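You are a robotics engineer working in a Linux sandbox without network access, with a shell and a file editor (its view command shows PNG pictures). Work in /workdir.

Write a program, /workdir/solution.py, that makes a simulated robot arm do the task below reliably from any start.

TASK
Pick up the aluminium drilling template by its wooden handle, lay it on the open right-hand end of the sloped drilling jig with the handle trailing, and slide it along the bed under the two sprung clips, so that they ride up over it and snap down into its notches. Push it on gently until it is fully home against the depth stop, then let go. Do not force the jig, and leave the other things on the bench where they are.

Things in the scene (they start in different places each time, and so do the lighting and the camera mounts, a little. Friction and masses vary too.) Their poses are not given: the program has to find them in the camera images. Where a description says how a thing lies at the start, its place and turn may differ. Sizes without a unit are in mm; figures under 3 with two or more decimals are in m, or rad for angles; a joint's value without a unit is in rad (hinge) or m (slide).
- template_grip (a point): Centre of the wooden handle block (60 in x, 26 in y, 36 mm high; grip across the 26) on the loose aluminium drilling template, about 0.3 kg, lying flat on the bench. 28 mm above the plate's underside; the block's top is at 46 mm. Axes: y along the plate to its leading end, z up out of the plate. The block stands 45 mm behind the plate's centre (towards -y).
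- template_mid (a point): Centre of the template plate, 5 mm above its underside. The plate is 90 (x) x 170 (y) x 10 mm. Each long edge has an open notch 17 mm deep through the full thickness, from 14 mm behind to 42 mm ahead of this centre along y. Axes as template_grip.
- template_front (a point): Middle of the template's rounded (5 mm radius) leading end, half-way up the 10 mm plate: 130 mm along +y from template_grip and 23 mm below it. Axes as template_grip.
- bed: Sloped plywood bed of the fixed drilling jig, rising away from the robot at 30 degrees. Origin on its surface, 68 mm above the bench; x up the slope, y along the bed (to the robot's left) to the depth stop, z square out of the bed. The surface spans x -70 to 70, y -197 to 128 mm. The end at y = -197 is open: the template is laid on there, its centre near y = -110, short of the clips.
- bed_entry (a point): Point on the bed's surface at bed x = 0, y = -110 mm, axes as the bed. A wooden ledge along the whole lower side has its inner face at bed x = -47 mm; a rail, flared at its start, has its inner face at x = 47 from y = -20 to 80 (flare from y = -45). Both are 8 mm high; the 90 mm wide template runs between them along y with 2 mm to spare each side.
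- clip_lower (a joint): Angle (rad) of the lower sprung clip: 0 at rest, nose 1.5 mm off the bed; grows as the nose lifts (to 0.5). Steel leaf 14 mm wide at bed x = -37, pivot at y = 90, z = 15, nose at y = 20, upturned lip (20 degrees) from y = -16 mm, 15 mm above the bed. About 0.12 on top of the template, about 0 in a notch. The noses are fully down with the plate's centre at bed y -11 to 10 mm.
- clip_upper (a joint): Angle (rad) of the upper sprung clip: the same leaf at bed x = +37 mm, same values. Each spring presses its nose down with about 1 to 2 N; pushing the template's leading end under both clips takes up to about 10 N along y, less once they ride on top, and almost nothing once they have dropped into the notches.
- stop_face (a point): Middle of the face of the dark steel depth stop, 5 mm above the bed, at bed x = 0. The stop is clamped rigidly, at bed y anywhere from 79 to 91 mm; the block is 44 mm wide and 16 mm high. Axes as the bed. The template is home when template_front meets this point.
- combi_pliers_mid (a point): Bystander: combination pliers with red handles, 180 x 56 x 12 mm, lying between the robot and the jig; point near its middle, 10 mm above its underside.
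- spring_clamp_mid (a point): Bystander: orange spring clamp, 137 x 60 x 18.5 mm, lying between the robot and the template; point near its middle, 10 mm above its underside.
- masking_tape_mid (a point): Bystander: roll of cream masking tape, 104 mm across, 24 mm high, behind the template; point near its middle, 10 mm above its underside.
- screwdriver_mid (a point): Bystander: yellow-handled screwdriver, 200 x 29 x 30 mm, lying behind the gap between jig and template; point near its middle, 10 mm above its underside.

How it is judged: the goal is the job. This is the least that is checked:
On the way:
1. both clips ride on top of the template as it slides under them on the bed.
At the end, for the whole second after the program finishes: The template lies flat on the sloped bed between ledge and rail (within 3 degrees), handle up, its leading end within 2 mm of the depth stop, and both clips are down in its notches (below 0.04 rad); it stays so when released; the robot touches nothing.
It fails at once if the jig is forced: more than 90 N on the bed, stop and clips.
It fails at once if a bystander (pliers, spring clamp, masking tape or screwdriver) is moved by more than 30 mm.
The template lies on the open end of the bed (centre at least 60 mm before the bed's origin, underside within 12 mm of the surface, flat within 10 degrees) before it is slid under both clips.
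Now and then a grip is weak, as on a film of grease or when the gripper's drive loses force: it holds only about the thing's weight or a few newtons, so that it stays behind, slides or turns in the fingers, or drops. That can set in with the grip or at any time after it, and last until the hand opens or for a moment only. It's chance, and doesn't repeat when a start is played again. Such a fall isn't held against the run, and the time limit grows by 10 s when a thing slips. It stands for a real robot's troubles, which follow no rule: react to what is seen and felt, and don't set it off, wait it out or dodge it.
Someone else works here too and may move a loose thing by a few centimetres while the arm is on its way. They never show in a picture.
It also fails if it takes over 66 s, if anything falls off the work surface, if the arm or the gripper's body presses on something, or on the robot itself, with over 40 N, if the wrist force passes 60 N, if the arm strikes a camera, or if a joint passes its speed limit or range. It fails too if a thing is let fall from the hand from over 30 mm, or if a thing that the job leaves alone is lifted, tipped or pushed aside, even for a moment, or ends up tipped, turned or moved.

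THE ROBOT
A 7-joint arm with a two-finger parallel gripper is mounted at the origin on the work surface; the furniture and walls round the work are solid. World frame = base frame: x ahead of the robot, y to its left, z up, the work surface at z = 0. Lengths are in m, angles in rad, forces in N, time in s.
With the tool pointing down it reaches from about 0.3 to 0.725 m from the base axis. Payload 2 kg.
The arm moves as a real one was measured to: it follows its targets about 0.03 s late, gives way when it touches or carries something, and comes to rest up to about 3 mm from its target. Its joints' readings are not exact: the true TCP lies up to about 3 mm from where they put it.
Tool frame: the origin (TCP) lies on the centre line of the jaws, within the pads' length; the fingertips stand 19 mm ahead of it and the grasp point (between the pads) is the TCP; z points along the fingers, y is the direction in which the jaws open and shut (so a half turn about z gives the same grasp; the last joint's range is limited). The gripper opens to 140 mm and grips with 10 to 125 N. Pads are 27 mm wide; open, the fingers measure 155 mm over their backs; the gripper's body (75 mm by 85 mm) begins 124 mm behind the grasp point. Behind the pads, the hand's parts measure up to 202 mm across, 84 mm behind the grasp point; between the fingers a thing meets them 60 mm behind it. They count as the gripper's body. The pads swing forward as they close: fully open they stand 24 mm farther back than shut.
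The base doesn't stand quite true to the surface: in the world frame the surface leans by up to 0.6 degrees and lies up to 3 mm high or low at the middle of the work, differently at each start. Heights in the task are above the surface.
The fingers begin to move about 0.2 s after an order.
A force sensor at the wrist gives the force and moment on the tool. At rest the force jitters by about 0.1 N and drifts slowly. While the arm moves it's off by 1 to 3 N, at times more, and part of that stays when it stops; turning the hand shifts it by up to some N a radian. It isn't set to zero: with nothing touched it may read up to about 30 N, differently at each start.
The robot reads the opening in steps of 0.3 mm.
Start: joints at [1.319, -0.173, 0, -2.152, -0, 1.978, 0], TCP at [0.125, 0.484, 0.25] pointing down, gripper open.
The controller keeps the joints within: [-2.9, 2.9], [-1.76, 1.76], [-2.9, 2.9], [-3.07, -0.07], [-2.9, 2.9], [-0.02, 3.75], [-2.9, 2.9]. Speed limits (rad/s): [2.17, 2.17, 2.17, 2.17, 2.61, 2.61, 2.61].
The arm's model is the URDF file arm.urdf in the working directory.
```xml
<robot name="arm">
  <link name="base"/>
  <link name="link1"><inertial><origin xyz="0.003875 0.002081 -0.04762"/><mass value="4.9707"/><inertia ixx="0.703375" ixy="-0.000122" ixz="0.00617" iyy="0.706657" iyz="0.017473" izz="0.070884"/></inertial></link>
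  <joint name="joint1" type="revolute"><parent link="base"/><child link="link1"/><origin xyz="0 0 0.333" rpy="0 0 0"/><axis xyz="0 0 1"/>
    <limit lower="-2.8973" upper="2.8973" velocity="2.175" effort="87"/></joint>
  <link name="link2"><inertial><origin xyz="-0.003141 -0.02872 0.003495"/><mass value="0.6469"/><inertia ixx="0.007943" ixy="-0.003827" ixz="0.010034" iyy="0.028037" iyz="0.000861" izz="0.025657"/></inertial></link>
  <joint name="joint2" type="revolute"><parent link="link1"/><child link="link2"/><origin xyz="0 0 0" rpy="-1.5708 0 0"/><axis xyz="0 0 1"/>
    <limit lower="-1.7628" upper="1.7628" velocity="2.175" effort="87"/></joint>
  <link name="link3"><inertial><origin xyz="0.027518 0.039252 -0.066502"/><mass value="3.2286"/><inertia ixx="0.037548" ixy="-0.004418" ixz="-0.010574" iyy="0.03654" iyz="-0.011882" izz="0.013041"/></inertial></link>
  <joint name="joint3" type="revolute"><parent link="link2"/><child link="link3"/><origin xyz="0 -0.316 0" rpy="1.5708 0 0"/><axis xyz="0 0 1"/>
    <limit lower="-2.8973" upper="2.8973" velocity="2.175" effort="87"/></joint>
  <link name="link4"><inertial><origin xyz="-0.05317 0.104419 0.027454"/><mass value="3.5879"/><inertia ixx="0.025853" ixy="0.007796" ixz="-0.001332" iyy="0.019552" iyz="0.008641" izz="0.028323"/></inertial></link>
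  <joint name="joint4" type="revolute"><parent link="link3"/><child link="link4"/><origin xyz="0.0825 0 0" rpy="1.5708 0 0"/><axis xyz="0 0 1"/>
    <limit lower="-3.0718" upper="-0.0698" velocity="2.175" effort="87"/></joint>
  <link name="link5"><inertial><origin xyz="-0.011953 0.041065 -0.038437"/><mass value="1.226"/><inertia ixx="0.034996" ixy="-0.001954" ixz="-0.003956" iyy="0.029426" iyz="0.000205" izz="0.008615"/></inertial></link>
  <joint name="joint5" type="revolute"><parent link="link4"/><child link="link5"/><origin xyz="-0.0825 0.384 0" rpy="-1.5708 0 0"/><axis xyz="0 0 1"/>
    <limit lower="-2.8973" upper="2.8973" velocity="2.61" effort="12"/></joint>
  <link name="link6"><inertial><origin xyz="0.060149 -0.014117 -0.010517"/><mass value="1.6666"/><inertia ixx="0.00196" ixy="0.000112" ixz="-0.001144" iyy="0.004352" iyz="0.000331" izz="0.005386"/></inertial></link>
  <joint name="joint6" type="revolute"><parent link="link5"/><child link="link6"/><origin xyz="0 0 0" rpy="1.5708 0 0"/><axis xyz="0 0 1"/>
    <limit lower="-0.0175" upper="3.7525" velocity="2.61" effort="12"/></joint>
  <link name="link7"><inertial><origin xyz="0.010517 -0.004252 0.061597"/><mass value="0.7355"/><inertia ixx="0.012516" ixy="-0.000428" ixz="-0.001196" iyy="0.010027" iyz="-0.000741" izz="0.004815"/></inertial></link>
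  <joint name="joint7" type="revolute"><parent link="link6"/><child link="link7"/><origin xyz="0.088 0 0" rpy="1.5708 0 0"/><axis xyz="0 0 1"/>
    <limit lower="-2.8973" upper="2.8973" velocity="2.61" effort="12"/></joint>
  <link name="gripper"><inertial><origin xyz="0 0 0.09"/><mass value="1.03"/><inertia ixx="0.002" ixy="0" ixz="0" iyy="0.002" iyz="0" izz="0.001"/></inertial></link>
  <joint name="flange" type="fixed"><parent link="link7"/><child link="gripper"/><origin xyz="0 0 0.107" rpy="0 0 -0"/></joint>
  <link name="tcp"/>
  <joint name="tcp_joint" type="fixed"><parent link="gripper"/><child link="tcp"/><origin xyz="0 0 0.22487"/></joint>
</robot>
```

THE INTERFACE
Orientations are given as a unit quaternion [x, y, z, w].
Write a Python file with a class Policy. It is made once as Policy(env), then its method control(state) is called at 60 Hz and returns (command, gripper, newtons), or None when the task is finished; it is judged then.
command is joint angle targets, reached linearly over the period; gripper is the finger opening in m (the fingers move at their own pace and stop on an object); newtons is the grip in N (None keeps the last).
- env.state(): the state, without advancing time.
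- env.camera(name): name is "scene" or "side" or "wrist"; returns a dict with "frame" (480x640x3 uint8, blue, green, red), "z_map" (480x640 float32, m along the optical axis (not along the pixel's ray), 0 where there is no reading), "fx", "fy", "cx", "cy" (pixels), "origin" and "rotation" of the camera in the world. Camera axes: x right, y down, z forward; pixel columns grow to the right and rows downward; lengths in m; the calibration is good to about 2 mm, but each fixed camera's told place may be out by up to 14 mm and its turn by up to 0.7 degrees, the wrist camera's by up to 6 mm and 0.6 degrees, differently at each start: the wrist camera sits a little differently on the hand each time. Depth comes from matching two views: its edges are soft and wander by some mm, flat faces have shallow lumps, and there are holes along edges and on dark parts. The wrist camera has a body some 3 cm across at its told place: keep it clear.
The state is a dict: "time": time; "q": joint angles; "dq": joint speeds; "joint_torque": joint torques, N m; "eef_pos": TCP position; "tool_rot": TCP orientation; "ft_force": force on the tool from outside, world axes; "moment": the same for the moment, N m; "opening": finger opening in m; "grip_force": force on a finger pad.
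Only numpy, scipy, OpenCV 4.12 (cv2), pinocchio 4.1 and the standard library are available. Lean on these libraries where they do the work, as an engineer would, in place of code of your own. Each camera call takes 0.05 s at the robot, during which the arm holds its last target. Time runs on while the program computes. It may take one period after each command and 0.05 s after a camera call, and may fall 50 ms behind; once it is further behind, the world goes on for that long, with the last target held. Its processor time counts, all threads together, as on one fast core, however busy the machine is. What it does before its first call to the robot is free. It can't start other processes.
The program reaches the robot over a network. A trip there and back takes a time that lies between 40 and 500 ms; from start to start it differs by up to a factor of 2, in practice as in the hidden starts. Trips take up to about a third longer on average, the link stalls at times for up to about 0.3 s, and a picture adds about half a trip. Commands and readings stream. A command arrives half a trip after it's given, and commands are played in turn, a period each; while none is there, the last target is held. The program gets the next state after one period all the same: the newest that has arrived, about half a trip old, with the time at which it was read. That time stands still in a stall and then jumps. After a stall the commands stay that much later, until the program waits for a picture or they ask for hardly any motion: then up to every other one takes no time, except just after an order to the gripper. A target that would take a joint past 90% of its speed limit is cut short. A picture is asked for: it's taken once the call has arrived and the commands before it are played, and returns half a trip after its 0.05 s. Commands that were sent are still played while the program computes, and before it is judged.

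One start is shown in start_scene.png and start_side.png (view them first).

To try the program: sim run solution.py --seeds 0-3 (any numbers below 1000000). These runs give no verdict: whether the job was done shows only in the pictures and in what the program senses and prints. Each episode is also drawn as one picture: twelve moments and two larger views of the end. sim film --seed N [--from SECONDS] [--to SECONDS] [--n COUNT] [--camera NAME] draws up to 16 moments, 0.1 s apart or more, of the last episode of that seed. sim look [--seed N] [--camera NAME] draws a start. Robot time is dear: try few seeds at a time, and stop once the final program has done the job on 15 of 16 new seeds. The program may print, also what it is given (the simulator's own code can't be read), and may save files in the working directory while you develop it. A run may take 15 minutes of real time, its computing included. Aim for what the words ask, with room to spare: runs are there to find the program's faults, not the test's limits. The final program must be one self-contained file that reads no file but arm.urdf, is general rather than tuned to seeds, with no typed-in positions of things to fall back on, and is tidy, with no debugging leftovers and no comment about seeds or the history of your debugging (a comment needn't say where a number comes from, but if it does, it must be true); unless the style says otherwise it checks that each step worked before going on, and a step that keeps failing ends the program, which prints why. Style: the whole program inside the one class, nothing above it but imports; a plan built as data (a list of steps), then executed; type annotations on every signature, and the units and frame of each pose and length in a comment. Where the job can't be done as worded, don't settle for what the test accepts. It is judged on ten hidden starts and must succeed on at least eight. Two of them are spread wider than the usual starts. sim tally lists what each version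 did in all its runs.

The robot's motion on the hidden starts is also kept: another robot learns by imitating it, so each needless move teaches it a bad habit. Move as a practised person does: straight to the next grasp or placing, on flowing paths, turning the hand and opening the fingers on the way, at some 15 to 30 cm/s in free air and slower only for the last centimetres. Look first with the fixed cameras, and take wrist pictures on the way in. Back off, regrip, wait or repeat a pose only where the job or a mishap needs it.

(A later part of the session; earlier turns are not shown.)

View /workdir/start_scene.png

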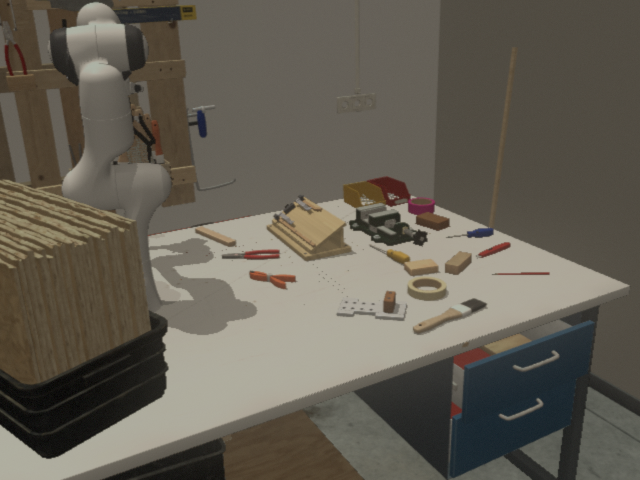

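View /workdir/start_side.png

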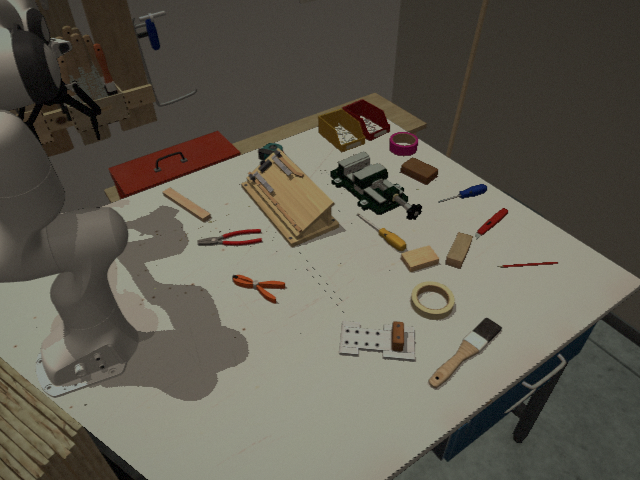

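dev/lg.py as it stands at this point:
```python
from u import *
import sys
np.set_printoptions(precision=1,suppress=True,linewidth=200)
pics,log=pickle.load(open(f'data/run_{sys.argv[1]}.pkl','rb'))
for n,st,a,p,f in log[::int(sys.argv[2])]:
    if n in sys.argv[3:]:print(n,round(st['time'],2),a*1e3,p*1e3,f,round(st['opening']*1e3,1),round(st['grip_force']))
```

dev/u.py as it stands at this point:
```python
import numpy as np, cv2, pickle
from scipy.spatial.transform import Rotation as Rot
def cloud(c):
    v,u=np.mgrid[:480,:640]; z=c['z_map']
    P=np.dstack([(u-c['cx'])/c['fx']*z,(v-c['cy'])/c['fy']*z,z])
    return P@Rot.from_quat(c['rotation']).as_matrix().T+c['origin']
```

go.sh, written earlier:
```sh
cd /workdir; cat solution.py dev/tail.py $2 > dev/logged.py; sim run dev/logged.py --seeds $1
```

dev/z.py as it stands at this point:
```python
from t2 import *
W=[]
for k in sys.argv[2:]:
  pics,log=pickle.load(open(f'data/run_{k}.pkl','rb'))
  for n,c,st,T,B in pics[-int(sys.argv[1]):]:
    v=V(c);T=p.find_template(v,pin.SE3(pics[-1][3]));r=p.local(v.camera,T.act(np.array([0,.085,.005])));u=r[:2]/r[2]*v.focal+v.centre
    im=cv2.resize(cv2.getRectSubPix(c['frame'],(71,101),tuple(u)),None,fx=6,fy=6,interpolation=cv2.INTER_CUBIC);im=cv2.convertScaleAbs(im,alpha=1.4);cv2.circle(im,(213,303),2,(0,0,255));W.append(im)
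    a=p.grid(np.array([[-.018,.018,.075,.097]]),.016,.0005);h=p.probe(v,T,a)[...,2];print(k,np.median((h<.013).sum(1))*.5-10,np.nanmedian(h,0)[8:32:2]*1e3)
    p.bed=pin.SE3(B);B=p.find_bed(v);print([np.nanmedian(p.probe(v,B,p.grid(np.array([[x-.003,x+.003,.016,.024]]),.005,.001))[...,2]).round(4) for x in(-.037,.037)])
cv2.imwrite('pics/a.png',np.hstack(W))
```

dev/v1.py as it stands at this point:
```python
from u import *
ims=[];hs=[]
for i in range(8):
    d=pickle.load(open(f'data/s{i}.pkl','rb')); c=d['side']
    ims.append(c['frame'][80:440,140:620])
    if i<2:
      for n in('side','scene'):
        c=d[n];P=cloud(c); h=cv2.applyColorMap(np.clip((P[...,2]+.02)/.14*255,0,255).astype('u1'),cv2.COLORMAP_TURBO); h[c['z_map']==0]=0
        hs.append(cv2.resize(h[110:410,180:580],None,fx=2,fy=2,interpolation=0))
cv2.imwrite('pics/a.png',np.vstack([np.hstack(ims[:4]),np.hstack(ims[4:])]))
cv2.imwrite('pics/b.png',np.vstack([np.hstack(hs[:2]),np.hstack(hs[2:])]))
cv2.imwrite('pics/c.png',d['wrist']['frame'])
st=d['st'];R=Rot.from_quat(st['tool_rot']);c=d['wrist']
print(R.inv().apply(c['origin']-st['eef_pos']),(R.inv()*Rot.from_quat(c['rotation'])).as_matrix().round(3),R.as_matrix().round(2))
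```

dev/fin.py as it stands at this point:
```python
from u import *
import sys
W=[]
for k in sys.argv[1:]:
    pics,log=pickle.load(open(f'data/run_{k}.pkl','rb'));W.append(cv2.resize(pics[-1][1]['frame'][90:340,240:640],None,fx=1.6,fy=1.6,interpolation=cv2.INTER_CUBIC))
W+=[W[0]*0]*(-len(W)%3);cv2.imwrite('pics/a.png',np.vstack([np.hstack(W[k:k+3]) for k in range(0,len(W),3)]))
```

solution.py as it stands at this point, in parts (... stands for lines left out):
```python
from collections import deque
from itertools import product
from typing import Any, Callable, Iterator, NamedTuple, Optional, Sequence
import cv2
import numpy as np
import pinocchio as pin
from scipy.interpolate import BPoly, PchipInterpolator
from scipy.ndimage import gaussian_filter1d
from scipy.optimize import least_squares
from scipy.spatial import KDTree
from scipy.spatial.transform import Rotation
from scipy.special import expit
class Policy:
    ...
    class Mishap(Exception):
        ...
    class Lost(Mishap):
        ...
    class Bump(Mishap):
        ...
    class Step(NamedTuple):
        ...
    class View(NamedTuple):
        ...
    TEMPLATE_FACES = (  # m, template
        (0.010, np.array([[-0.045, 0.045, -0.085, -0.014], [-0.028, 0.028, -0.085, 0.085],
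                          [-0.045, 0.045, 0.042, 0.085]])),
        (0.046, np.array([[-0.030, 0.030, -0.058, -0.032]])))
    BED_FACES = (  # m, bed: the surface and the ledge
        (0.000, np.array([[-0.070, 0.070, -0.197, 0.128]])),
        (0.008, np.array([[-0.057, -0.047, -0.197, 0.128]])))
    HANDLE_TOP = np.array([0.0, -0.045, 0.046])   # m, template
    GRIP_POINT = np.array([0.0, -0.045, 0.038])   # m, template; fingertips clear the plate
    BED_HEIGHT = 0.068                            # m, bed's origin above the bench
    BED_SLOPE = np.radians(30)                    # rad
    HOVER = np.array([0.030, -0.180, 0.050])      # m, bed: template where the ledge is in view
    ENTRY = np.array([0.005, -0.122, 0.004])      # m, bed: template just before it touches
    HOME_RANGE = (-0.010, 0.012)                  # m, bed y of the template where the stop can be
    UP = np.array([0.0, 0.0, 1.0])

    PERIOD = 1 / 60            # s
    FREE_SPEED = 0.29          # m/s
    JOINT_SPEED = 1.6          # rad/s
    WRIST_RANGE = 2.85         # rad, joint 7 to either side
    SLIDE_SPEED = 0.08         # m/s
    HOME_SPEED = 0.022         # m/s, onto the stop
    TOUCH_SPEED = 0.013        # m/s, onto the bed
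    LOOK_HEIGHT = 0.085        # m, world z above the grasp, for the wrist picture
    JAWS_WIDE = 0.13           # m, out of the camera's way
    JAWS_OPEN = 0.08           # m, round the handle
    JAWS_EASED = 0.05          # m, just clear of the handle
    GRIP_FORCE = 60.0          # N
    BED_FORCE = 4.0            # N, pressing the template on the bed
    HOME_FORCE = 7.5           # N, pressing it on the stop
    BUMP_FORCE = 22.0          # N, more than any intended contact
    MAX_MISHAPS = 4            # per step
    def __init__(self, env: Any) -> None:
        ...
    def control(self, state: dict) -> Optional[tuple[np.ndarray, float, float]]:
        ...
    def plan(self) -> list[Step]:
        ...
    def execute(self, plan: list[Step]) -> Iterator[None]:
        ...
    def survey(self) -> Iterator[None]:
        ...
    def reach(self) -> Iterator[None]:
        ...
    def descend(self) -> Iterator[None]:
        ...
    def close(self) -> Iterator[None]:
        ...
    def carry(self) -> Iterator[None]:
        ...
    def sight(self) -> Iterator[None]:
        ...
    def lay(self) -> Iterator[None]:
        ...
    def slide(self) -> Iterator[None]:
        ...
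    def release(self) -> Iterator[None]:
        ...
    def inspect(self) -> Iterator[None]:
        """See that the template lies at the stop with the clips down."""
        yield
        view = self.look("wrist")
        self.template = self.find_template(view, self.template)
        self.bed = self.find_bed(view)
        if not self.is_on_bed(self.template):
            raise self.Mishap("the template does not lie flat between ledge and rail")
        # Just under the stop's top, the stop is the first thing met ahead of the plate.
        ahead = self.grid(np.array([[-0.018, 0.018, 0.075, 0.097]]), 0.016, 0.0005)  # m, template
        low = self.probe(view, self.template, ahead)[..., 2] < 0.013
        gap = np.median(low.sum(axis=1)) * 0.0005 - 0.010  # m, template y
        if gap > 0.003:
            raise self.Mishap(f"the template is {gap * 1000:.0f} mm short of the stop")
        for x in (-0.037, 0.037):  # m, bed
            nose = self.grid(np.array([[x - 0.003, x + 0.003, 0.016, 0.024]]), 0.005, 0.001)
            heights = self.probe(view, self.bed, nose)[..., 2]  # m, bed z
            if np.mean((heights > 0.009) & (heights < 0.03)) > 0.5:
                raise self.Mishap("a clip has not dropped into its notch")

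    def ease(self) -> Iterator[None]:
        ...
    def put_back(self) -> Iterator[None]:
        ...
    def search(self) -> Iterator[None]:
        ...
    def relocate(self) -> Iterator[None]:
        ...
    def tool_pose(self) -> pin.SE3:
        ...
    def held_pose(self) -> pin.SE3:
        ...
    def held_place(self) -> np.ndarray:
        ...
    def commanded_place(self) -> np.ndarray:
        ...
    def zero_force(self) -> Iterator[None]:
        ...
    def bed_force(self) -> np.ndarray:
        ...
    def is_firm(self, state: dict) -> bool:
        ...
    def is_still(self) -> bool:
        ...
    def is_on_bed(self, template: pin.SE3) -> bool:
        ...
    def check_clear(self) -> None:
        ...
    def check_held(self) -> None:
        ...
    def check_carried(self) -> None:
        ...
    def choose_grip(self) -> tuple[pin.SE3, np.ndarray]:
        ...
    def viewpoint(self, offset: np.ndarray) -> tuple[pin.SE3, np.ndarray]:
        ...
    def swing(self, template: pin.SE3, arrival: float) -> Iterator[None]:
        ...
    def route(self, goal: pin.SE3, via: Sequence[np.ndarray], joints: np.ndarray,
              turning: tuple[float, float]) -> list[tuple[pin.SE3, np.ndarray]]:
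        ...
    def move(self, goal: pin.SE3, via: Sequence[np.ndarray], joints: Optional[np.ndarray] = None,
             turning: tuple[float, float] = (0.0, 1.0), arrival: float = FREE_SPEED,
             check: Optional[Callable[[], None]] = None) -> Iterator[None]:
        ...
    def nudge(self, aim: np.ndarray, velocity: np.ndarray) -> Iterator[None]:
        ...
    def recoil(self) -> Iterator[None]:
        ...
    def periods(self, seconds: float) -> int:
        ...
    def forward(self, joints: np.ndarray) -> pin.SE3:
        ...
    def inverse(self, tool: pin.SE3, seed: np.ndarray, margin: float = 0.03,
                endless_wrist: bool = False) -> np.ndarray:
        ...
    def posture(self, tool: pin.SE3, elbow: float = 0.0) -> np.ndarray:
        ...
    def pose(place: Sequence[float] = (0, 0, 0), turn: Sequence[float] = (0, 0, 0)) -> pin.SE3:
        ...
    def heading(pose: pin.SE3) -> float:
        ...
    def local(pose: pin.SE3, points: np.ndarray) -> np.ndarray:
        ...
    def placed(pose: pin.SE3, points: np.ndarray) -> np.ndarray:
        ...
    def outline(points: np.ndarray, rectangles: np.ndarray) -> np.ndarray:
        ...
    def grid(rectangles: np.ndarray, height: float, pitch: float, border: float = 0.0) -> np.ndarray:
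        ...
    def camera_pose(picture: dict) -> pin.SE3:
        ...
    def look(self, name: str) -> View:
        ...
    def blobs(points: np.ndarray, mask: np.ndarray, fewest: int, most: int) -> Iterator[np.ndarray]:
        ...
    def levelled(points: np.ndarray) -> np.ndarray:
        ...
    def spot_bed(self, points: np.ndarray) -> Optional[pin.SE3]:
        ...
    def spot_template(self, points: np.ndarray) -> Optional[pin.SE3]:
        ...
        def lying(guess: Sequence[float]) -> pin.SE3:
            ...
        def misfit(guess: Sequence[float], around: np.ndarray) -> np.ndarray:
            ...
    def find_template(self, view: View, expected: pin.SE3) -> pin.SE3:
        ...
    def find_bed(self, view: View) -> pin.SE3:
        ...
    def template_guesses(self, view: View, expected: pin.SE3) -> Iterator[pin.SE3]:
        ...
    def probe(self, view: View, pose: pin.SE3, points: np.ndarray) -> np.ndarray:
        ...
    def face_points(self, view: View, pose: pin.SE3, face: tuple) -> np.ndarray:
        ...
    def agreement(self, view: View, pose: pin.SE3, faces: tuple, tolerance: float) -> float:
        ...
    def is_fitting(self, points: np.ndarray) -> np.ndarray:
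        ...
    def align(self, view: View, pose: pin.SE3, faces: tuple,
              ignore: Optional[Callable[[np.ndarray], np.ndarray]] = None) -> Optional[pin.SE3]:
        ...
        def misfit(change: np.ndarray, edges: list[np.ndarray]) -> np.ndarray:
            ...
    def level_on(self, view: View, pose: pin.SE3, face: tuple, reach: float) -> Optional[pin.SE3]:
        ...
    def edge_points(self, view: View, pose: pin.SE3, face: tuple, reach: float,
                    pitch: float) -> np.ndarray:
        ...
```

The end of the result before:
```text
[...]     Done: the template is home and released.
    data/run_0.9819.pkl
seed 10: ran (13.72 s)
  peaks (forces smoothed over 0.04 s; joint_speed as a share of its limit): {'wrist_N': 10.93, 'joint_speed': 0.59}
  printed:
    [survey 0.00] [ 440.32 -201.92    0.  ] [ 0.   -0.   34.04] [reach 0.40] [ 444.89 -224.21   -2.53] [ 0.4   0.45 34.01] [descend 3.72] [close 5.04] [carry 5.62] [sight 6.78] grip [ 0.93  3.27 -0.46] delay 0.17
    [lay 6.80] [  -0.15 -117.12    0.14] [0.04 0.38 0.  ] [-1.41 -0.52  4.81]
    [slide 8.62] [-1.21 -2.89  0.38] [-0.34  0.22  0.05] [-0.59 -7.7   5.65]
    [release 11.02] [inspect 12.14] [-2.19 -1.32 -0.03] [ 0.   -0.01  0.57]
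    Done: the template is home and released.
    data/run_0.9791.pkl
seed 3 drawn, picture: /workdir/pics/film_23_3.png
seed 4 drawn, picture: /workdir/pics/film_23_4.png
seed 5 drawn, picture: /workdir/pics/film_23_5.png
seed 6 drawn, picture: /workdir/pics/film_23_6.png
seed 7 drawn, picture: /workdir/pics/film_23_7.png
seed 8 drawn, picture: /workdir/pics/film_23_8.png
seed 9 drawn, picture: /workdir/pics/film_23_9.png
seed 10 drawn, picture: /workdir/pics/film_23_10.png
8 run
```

```bash
cd /workdir; sed -i 's/v=V(c);T=p.find/v=V(c);p.bed=pin.SE3(B);T=p.find/' dev/z.py; python3 dev/z.py 1 0.9629 0.9967 0.9819 0.9791; cp pics/a.png pics/b.png; python3 dev/z.py 1 0.9803 1.0044 0.9784 1.0072; python3 -c "
import cv2,numpy as np;cv2.imwrite('pics/a.png',np.vstack([cv2.imread('pics/a.png'),cv2.imread('pics/b.png')]))"; python3 dev/lg.py 0.9803 3 close carry | head -24;  python3 dev/lg.py 0.9629 5 lay slide
```

View /workdir/pics/a.png

```text
0.9629 -0.5 [ 9.46  9.01  8.01  8.03  9.75 12.08 13.83 14.97 15.57 15.9  15.78 15.89]
[np.float64(0.0065), np.float64(0.0065)]
0.9967 0.5 [ 9.67  9.21  8.07  7.76  8.93 11.61 12.93 14.46 15.27 15.82 15.99 15.98]
[np.float64(0.0064), np.float64(0.0065)]
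0.9819 -0.5 [ 9.48  8.87  8.    8.39 10.13 12.14 13.83 15.11 15.51 15.91 15.89 15.89]
[np.float64(0.0064), np.float64(0.0064)]
0.9791 -0.5 [ 9.31  8.53  7.98  8.62 10.29 12.87 14.31 15.22 15.67 15.91 15.92 15.76]
[np.float64(0.0065), np.float64(0.0063)]
0.9803 0.0 [ 9.73  9.    8.33  8.32  9.89 11.91 13.59 15.09 15.49 15.67 15.9  16.  ]
[np.float64(0.0065), np.float64(0.0063)]
1.0044 0.0 [ 9.79  9.41  8.79  8.1   9.29 11.23 13.15 14.75 15.39 15.68 16.01 16.09]
[np.float64(0.0066), np.float64(0.0065)]
0.9784 -1.0 [ 9.6   9.21  8.25  8.61 10.8  12.98 14.31 15.36 15.83 15.91 15.79 15.8 ]
[np.float64(0.0065), np.float64(0.0063)]
1.0072 -0.5 [ 9.55  9.08  8.59  8.41  9.36 12.03 13.79 15.03 15.42 15.65 15.73 15.78]
[np.float64(0.0064), np.float64(0.0063)]
close 5.34 [-227.8 -451.    48.5] [-228.  -450.5   48.1] [-1.   0.  -1.3] 80.0 0
close 5.38 [-227.8 -451.    48.5] [-228.1 -450.5   48. ] [-0.9 -0.  -1.3] 80.0 0
close 5.44 [-227.8 -451.    48.5] [-228.  -450.6   48. ] [-0.7 -0.  -0.8] 80.0 0
close 5.49 [-227.8 -451.    48.5] [-227.9 -450.6   48. ] [-0.8 -0.1 -0.9] 80.0 0
close 5.54 [-227.8 -451.    48.5] [-227.9 -450.6   48. ] [-0.7 -0.1 -0.9] 80.0 0
close 5.59 [-227.8 -451.    48.5] [-227.9 -450.6   48. ] [-0.7 -0.  -0.9] 80.0 0
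close 5.64 [-227.8 -451.    48.5] [-227.9 -450.6   48. ] [-0.7 -0.1 -0.9] 79.2 0
close 5.69 [-227.8 -451.    48.5] [-227.9 -450.6   48. ] [-0.8 -0.1 -1. ] 68.1 0
close 5.74 [-227.8 -451.    48.5] [-227.9 -450.6   48. ] [-0.7 -0.1 -1. ] 55.5 0
close 5.79 [-227.8 -451.    48.5] [-227.9 -450.6   48. ] [-0.8  0.  -0.9] 43.1 0
close 5.84 [-227.8 -451.    48.5] [-227.9 -450.6   48. ] [-0.7 -0.1 -0.9] 30.5 0
close 5.89 [-227.8 -451.    48.5] [-227.  -451.    48.2] [-0.8  0.3 -1.7] 23.4 60
carry 5.94 [-227.6 -451.    48.8] [-227.1 -450.9   48.1] [-1.2 -0.  -2.6] 23.4 60
carry 5.99 [-226.8 -451.    50.1] [-227.3 -450.8   48. ] [0.4 0.9 2.4] 23.4 60
carry 6.04 [-224.7 -450.7   53.3] [-227.3 -450.8   48. ] [-0.3  0.  -0.7] 23.4 60
carry 6.09 [-220.4 -449.6   58.9] [-227.3 -450.8   48. ] [-0.3  0.2 -0.2] 23.4 60
carry 6.14 [-213.6 -446.6   66.1] [-227.2 -450.8   48.2] [-1.3  0.  -1.9] 25.0 26
carry 6.19 [-204.8 -440.9   73.5] [-226.3 -451.    49.3] [-2.2 -0.2 -3.2] 25.5 9
carry 6.24 [-195.2 -432.3   80. ] [-223.4 -451.2   52.9] [-3.8 -0.7 -3.2] 25.8 8
carry 6.29 [-185.5 -421.3   85.1] [-217.5 -450.6   59.7] [-4.5 -1.1 -3.1] 25.5 6
carry 6.34 [-175.9 -408.7   89. ] [-208.4 -447.3   69. ] [-4.8 -2.3 -1.5] 25.0 1
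close 9.16 [-220.8 -446.4   43.7] [-220.9 -445.1   43.5] [-0.6  0.2  0.3] 80.0 0
close 9.21 [-220.8 -446.4   43.7] [-220.9 -445.3   43.4] [-0.6  0.2  0.5] 80.0 0
close 9.25 [-220.8 -446.4   43.7] [-220.8 -445.4   43.4] [-0.6  0.3  0.7] 80.0 0
lay 8.34 [  22.4 -167.5   51. ] [  21.2 -168.4   48.4] [-2.   0.7 -0.2] 23.7 60
lay 8.43 [  22.  -166.2   50.4] [  20.5 -168.5   49.1] [-1.2  0.2  0.1] 23.7 60
lay 8.51 [  20.2 -160.9   48. ] [  19.3 -168.6   48.9] [-1.5 -0.1 -0.5] 23.7 60
lay 8.59 [  17.  -151.1   43.1] [  18.7 -168.    48.8] [-1.  -0.8 -0.4] 23.7 60
lay 8.68 [  13.7 -141.1   36.9] [  17.  -163.1   47.8] [-0.6 -2.2  0.4] 23.7 60
lay 8.76 [  11.1 -133.3   30.7] [  13.8 -153.3   43.9] [-0.5 -2.   0.7] 23.7 60
lay 8.84 [   9.3 -128.    24.9] [   8.9 -139.7   36.5] [-1.3  0.7  0. ] 23.7 60
lay 8.93 [   8.1 -124.6   19.7] [   5.2 -130.1   28.6] [-2.2  1.9 -1.2] 23.7 60
lay 9.01 [   7.3 -122.6   15.2] [   4.1 -127.3   22.9] [-1.6  1.1 -1. ] 23.7 60
lay 9.09 [   6.8 -121.6   11.4] [   3.7 -126.3   18.6] [-1.3 -0.3 -0.5] 23.7 60
lay 9.18 [   6.4 -121.2    8.7] [   2.7 -124.    14.6] [-1.1 -0.1 -0.7] 23.7 60
lay 9.26 [   6.3 -121.2    7.1] [   1.8 -121.9   10.4] [-1.7  0.4 -0.9] 23.7 60
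lay 9.34 [   6.3 -121.1    6.6] [   1.5 -121.5    7.1] [-1.5  0.1 -1. ] 23.7 60
lay 9.43 [   6.1 -120.9    6.4] [   1.8 -121.8    5.4] [-1.6 -0.1 -0.9] 23.7 60
lay 9.51 [   5.2 -119.8    5.3] [   2.1 -122.1    5.2] [-1.4 -0.3 -0.4] 23.7 60
lay 9.59 [   4.3 -118.8    4.2] [   2.3 -122.     5.2] [-1.3 -0.1 -0.3] 23.7 60
lay 9.68 [   3.5 -117.7    3.1] [   1.7 -121.3    4.9] [-1.2 -0.2  0.1] 23.7 60
lay 9.76 [   2.6 -116.6    2. ] [   0.7 -120.     3.6] [-1.5 -0.2 -0.1] 23.7 60
lay 9.84 [   1.7 -115.5    0.9] [  -0.2 -118.8    2.1] [-1.4 -0.1 -0.4] 23.7 60
lay 9.93 [   0.9 -114.4   -0.1] [  -0.9 -118.     0.8] [-1.2 -0.2 -0.5] 23.7 60
lay 10.01 [   0.  -113.3   -1.2] [  -1.7 -117.1   -0.1] [-1.5 -0.6  1.9] 23.7 61
slide 10.09 [   0.  -112.3   -1.2] [  -1.7 -116.6   -0.2] [-1.2 -1.2  3.5] 23.7 61
slide 10.18 [   0.  -109.5   -1.2] [  -1.9 -115.8   -0.3] [-1.2 -1.7  5.8] 23.7 61
slide 10.26 [   0.1 -105.    -1.1] [  -2.  -115.1   -0.3] [-1.1 -1.8  5.1] 23.7 61
slide 10.34 [  0.2 -98.8  -1. ] [  -2.4 -113.1   -0.3] [-1.2 -2.3  5. ] 23.7 61
slide 10.43 [  0.3 -92.1  -1. ] [  -2.8 -108.5   -0.3] [-1.4 -2.6  5.2] 23.7 61
slide 10.51 [  0.4 -85.5  -0.9] [  -2.6 -101.6   -0.3] [-1.4 -2.3  5.1] 23.7 61
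slide 10.59 [  0.5 -78.8  -0.8] [ -2.6 -94.   -0.3] [-1.1 -1.3  5.2] 23.7 61
slide 10.68 [  0.7 -72.1  -0.7] [ -2.5 -87.1  -0.3] [-1.4 -1.2  5.1] 23.7 61
slide 10.76 [  0.7 -65.5  -0.7] [ -2.4 -81.8  -0.4] [-1.6 -3.   5. ] 23.7 61
slide 10.84 [  0.8 -58.8  -0.6] [ -2.3 -76.9  -0.5] [-1.6 -4.1  5. ] 23.7 61
slide 10.93 [  0.9 -52.1  -0.6] [ -2.2 -70.6  -0.5] [-1.4 -4.6  4.5] 23.7 61
slide 11.01 [  0.9 -45.5  -0.6] [ -2.3 -64.3  -0.5] [-1.2 -5.1  4.1] 23.7 61
slide 11.09 [  1.  -38.8  -0.6] [ -2.1 -56.6  -0.5] [-1.4 -3.3  3.5] 23.7 61
slide 11.18 [  1.  -32.1  -0.6] [ -2.2 -47.7  -0.5] [-1.6 -2.6  3.5] 23.7 61
slide 11.26 [  1.1 -25.5  -0.6] [ -2.2 -42.   -0.5] [-1.6 -3.   4.1] 23.7 61
slide 11.34 [  1.1 -19.5  -0.6] [ -2.  -36.   -0.6] [-1.3 -3.6  4. ] 23.7 61
slide 11.37 [  1.1 -14.1  -0.6] [ -2.  -34.2  -0.6] [-1.7 -3.2  3.7] 23.7 61
slide 11.37 [  1.1 -14.1  -0.6] [ -2.  -34.2  -0.6] [-1.7 -3.2  3.7] 23.7 61
slide 11.37 [  1.1 -14.1  -0.6] [ -2.  -34.2  -0.6] [-1.7 -3.2  3.7] 23.7 61
slide 11.68 [  1.1 -12.1  -0.7] [ -1.9 -21.1  -0.6] [-1.8  2.1  3.3] 23.7 61
slide 11.76 [ 1.1 -9.  -0.7] [ -1.8 -20.6  -0.6] [-1.7 -0.9  3.3] 23.7 61
slide 11.84 [ 1.1 -6.3 -0.8] [ -1.6 -17.4  -0.6] [-1.5 -1.4  3.1] 23.7 61
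slide 11.93 [ 1.1 -4.2 -0.8] [ -1.7 -13.8  -0.5] [-1.3  0.3  4. ] 23.7 61
slide 12.01 [ 1.1 -2.7 -0.8] [ -1.8 -13.4  -0.6] [-1.2 -0.6  3.6] 23.7 61
slide 12.09 [ 1.1 -0.9 -0.8] [ -1.6 -11.7  -0.6] [-1.5 -2.1  3.8] 23.7 61
slide 12.18 [ 1.1  0.9 -0.8] [-1.5 -8.  -0.6] [-1.3 -1.2  4. ] 23.7 61
slide 12.26 [ 1.1  2.8 -0.8] [-1.7 -5.2 -0.6] [-1.1 -0.8  4.1] 23.7 61
slide 12.34 [ 1.1  4.6 -0.8] [-1.7 -3.9 -0.6] [-1.4 -1.3  4.3] 23.7 61
slide 12.43 [ 1.1  6.4 -0.8] [-1.6 -2.8 -0.6] [-1.5 -1.8  4.4] 23.7 61
slide 12.52 [ 1.1  8.3 -0.8] [-1.5 -0.7 -0.6] [-1.4 -1.7  4.3] 23.7 61
slide 12.59 [ 1.  10.1 -0.8] [-1.6  1.3 -0.6] [-1.5 -1.4  4. ] 23.7 61
slide 12.68 [ 1.  11.9 -0.7] [-1.6  1.9 -0.7] [-1.4 -2.5  4.8] 23.7 61
slide 12.76 [ 1.  13.8 -0.7] [-1.6  2.  -0.7] [-1.2 -4.6  5.2] 23.7 61
slide 12.84 [ 1.  15.6 -0.6] [-1.5  2.1 -0.8] [-1.2 -6.6  5.7] 23.7 61
```

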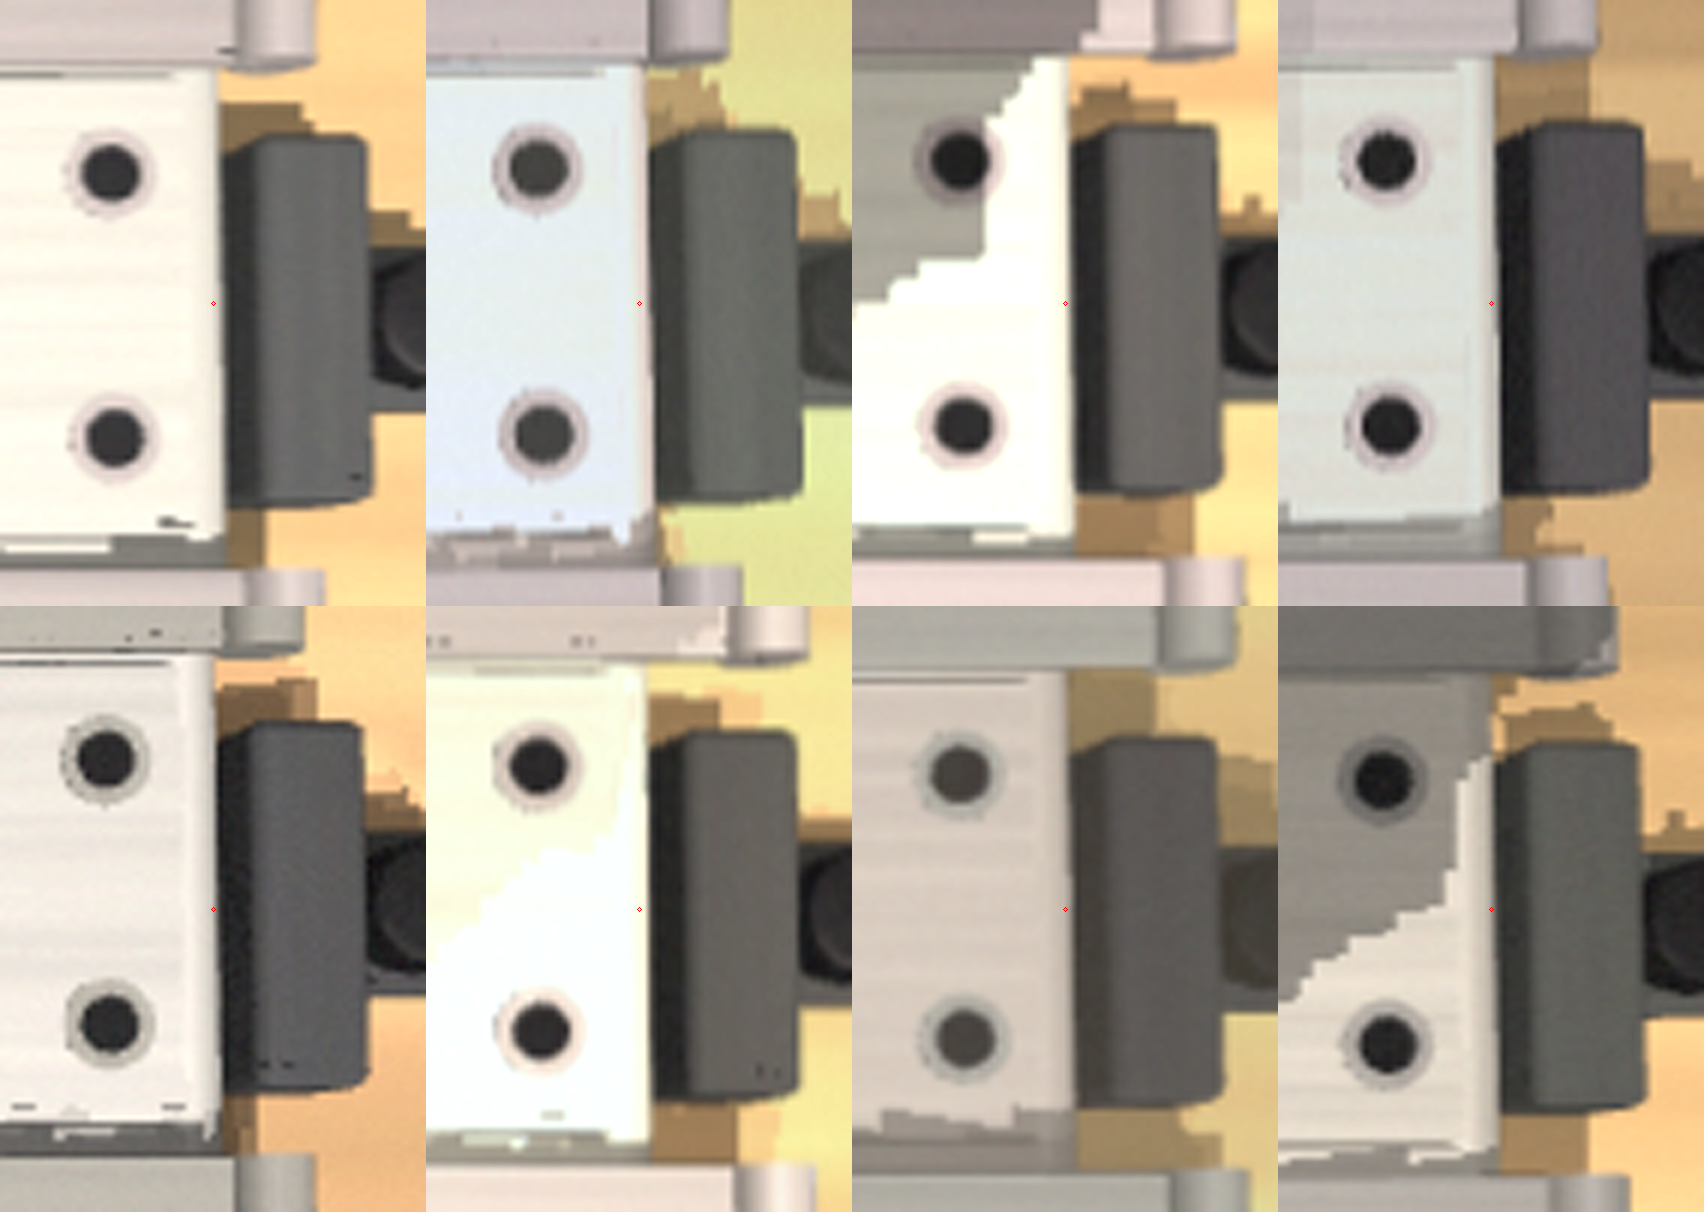

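```bash
cd /workdir; sed -i 's/HOME_RANGE = (-0.010, 0.012)/HOME_RANGE = (-0.012, 0.014)/; s/if gap > 0.003:/if gap > 0.0018:/' solution.py
cat > dev/x2.py <<'E'
L=Policy
class Policy(L):
    MODES={'1.0044':('carry',.75),'0.9784':('carry',1.45),'1.0072':('lay',.35),'0.9629':('slide',.9),'0.9967':('putback',0),'0.9791':('short',0),'0.9819':('carry',1.9)}
    n=0
    def mode(s):return s.MODES['%.4f'%s.pics[0][1]['origin'][2]]
    def tamper(s,r):
        m,t=s.mode()
        if (s.n==0 and s.step==m and s.state['time']>s.t0+t) or 0<s.n<16:
            s.n+=1;return r[0],.04,r[2]
        return r
    def sight(s):
        yield from super().sight()
        if s.mode()[0]=='putback' and not s.n:s.n=99;raise s.Mishap('injected')
    def slide(s):
        for _ in super().slide():
            if s.mode()[0]=='short' and not s.n and s.held_place()[1]>-.014:s.n=99;return
            yield
E
sh dev/go.sh 4-10 dev/x2.py
```

```text
seed 4: ran (19.63 s)
  peaks (forces smoothed over 0.04 s; joint_speed as a share of its limit): {'wrist_N': 9.64, 'joint_speed': 0.87}
  printed:
    [survey 0.00] [ 407.   -309.82    0.  ] [  0.     0.   -25.06] [reach 0.32] [ 408.13 -305.02   -2.06] [ -0.19   0.36 -25.62] [descend 3.93] [close 5.42] [carry 5.97] 7.4 s, carry: the fingers are empty
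    [search 7.40] [ 491.18 -100.15    7.7 ] [ 6.51  1.95 -3.97] [descend 8.65] [close 10.39] [carry 10.94] [sight 12.39] grip [ 1.22 -1.07 -0.64] delay 0.13
    [lay 12.41] [  -2.34 -116.14    0.26] [-0.05  0.34  0.02] [-1.69 -1.49  3.52]
    [slide 14.33] [-1.38  3.32  0.1 ] [-0.45  0.21  0.08] [-0.66 -7.73  5.81]
    [release 17.02] [inspect 18.10] [-1.15  3.78  0.06] [-0.02  0.04  0.11]
    Done: the template is home and released.
    data/run_1.0044.pkl
seed 5: ran (13.33 s, 0.07 s of it while the program computed)
  peaks (forces smoothed over 0.04 s; joint_speed as a share of its limit): {'wrist_N': 7.12, 'joint_speed': 0.8}
  printed:
    [survey 0.00] [ 530.35 -369.22    0.  ] [  0.    -0.   116.49] [reach 0.35] [ 531.91 -379.25   -5.8 ] [ -0.1   -0.58 115.73] [descend 4.12] [close 5.53] [carry 6.09] [sight 8.07] 8.1 s, sight: the handle has slid or turned too far in the fingers
    [put back 8.09] 8.3 s, put back: the fingers are empty
    [search 8.30] 9.6 s, search: the wrist camera does not show the template
    [relocate 9.55] 10.2 s, relocate: no camera shows the template lying handle up
    [search 10.15] 10.7 s, search: the wrist camera does not show the template
    [relocate 10.72] [reach 11.12] 11.1 s, reach: the handle is out of the arm's reach
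    [search 11.12] 11.3 s, search: the handle is out of the arm's reach
    [relocate 11.32] 11.7 s, relocate: no camera shows the template lying handle up
    [search 11.72] 11.9 s, search: the handle is out of the arm's reach
    Giving up: 'search' failed 4 times (the handle is out of the arm's reach).
    data/run_0.9784.pkl
seed 6: ran (16.4 s)
  peaks (forces smoothed over 0.04 s; joint_speed as a share of its limit): {'wrist_N': 23.97, 'joint_speed': 0.6}
  printed:
    [survey 0.00] [ 473.46 -271.92    0.  ] [ 0.   -0.   79.04] [reach 0.33] [ 458.59 -279.84    5.83] [ 0.59 -0.21 80.21] [descend 3.84] [close 5.11] [carry 5.67] [sight 7.01] grip [ 1.59 -2.61 -0.28] delay 0.13
    [lay 7.03] 8.2 s, lay: something is in the way (22 N)
    [carry 8.54] [sight 9.47] grip [12.42 -2.5  15.37] delay 0.13
    [lay 9.49] [   0.1  -119.78    0.13] [ 0.09  0.3  -0.01] [-1.31 -0.11  3.83]
    [slide 11.09] [-1.54  0.85 -0.07] [-0.4   0.13  0.08] [-0.78 -7.72  4.12]
    [release 13.76] [inspect 14.86] [-1.58  1.57 -0.05] [-0.01  0.05  0.38]
    Done: the template is home and released.
    data/run_1.0072.pkl
seed 7: ran (17.57 s, 0.05 s of it while the program computed)
  peaks (forces smoothed over 0.04 s; joint_speed as a share of its limit): {'wrist_N': 11.92, 'joint_speed': 0.61}
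  printed:
    [survey 0.00] [ 492.24 -352.45    0.  ] [   0.      0.   -155.11] [reach 0.40] [ 495.29 -362.31   -1.42] [  -0.4     0.05 -155.99] [descend 3.95] [close 5.28] [carry 5.88] [sight 8.07] grip [ 1.72  0.58 -0.35] delay 0.16
    [lay 8.09] [  -1.69 -117.02   -0.13] [-0.06  0.41  0.03] [-1.59 -0.9   3.49]
    [slide 10.03] 11.4 s, slide: the grip has gone weak
    [ease 11.37] [close 12.06] [carry 12.76] [sight 12.76] grip [ 3.68  0.52 -0.7 ] delay 0.16
    [lay 12.78] [ -1.62 -22.52   0.3 ] [ 0.   -0.03 -0.34] [ 1.05  4.14 -1.96]
    [slide 12.78] [-1.04  1.58 -0.17] [-0.4   0.15 -0.05] [ 0.07 -7.95  6.06]
    [release 14.72] [inspect 15.85] [-0.77  2.64 -0.04] [-0.04  0.05 -0.31]
    Done: the template is home and released.
    data/run_0.9629.pkl
seed 8: ran (23.23 s)
  peaks (forces smoothed over 0.04 s; joint_speed as a share of its limit): {'wrist_N': 12.09, 'joint_speed': 0.41}; upsets: ['template was moved 16 mm at 3.7 s']
  printed:
    [survey 0.00] [ 500.11 -347.34    0.  ] [ 0.   -0.   30.67] [reach 0.38] [ 510.02 -318.62   -0.18] [ 0.5   0.35 31.16] [descend 4.22] [close 5.56] [carry 6.14] [sight 7.94] 8.0 s, sight: injected
    [put back 7.96] [search 10.97] [ 508.49 -316.14   -0.81] [ 0.47  0.4  30.71] [descend 12.22] [close 13.89] [carry 14.47] [sight 16.32] grip [ 0.23  0.71 -0.96] delay 0.16
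    [lay 16.34] [   0.75 -115.21    0.02] [0.02 0.37 0.01] [-0.56  1.14  3.54]
    [slide 18.22] [-0.74 -6.62 -0.49] [-0.45  0.25  0.08] [-0.04 -7.57  5.84]
    [release 20.53] [inspect 21.65] [-1.46 -5.3  -0.02] [-0.01  0.02  0.13]
    Done: the template is home and released.
    data/run_0.9967.pkl
seed 9: ran (20.89 s)
  peaks (forces smoothed over 0.04 s; joint_speed as a share of its limit): {'wrist_N': 10.66, 'joint_speed': 0.81}; upsets: ['template was moved 22 mm at 3.5 s']
  printed:
    [survey 0.00] [ 618.78 -117.23    0.  ] [  0.    -0.   175.75] [reach 0.40] [ 609.23 -148.32   -0.05] [  0.35  -0.21 176.12] [descend 3.73] [close 5.13] [carry 5.71] 8.3 s, carry: the fingers are empty
    [search 8.33] [ 528.22 -124.52    1.74] [ 1.16  0.27 87.42] [descend 9.73] [close 11.87] [carry 12.45] [sight 14.07] grip [ 7.4  -3.39  0.51] delay 0.17
    [lay 14.07] [  -2.13 -116.03   -0.08] [ 0.05  0.33 -0.01] [-2.34 -0.15  3.58]
    [slide 15.93] [-1.95 -7.25 -0.74] [-0.33  0.18  0.05] [-1.79 -7.6   4.59]
    [release 18.18] [inspect 19.30] [-1.52 -6.37 -0.04] [-0.    0.06  0.45]
    Done: the template is home and released.
    data/run_0.9819.pkl
seed 10: ran (18.09 s, 0.05 s of it while the program computed)
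  peaks (forces smoothed over 0.04 s; joint_speed as a share of its limit): {'wrist_N': 12.7, 'joint_speed': 0.59}
  printed:
    [survey 0.00] [ 440.32 -201.92    0.  ] [ 0.   -0.   34.04] [reach 0.40] [ 444.89 -224.21   -2.53] [ 0.4   0.45 34.01] [descend 3.72] [close 5.04] [carry 5.62] [sight 6.78] grip [ 0.93  3.27 -0.46] delay 0.17
    [lay 6.80] [  -0.15 -117.12    0.14] [0.04 0.38 0.  ] [-1.41 -0.52  4.81]
    [slide 8.62] [ -1.42 -13.98   0.54] [0.07 0.13 0.01] [-0.62  0.41  4.73]
    [release 10.23] [inspect 11.36] 11.4 s, inspect: the template is 9 mm short of the stop
    [reach 11.38] [562.61  77.85  65.03] [ -0.23 -29.11  -7.83] [descend 12.05] [close 13.41] [carry 13.98] [sight 13.98] grip [-0.27  3.2   0.22] delay 0.17
    [lay 14.01] [ -1.7  -15.93   0.32] [-0.   -0.08 -0.62] [-0.7   2.23 -3.53]
    [slide 14.01] [-1.01 -3.48 -0.14] [-0.36  0.01 -0.08] [-0.41 -7.82  5.31]
    [release 15.34] [inspect 16.46] [-1.67 -1.11 -0.04] [ 0.02 -0.05  0.28]
    Done: the template is home and released.
    data/run_0.9791.pkl
seed 4 drawn, picture: /workdir/pics/film_30_4.png
seed 5 drawn, picture: /workdir/pics/film_30_5.png
seed 6 drawn, picture: /workdir/pics/film_30_6.png
seed 7 drawn, picture: /workdir/pics/film_30_7.png
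seed 8 drawn, picture: /workdir/pics/film_30_8.png
seed 9 drawn, picture: /workdir/pics/film_30_9.png
seed 10 drawn, picture: /workdir/pics/film_30_10.png
7 run
```

View /workdir/pics/film_30_5.png

```bash
cd /workdir; cat > dev/w.py <<'E'
from u import *
import sys
W=[]
for k in sys.argv[1:]:
    pics,log=pickle.load(open(f'data/run_{k}.pkl','rb'))
    for n,c,st,*_ in pics:
        if n=='wrist' and st in('search','sight'):W.append(cv2.putText(cv2.resize(c['frame'],(480,360)),k+st,(5,20),0,.7,(0,0,255)))
W+=[W[0]*0]*(-len(W)%4);cv2.imwrite('pics/a.png',np.vstack([np.hstack(W[k:k+4]) for k in range(0,len(W),4)]))
E
python3 dev/w.py 1.0044 0.9784 1.0072 0.9819
```

View /workdir/pics/a.png

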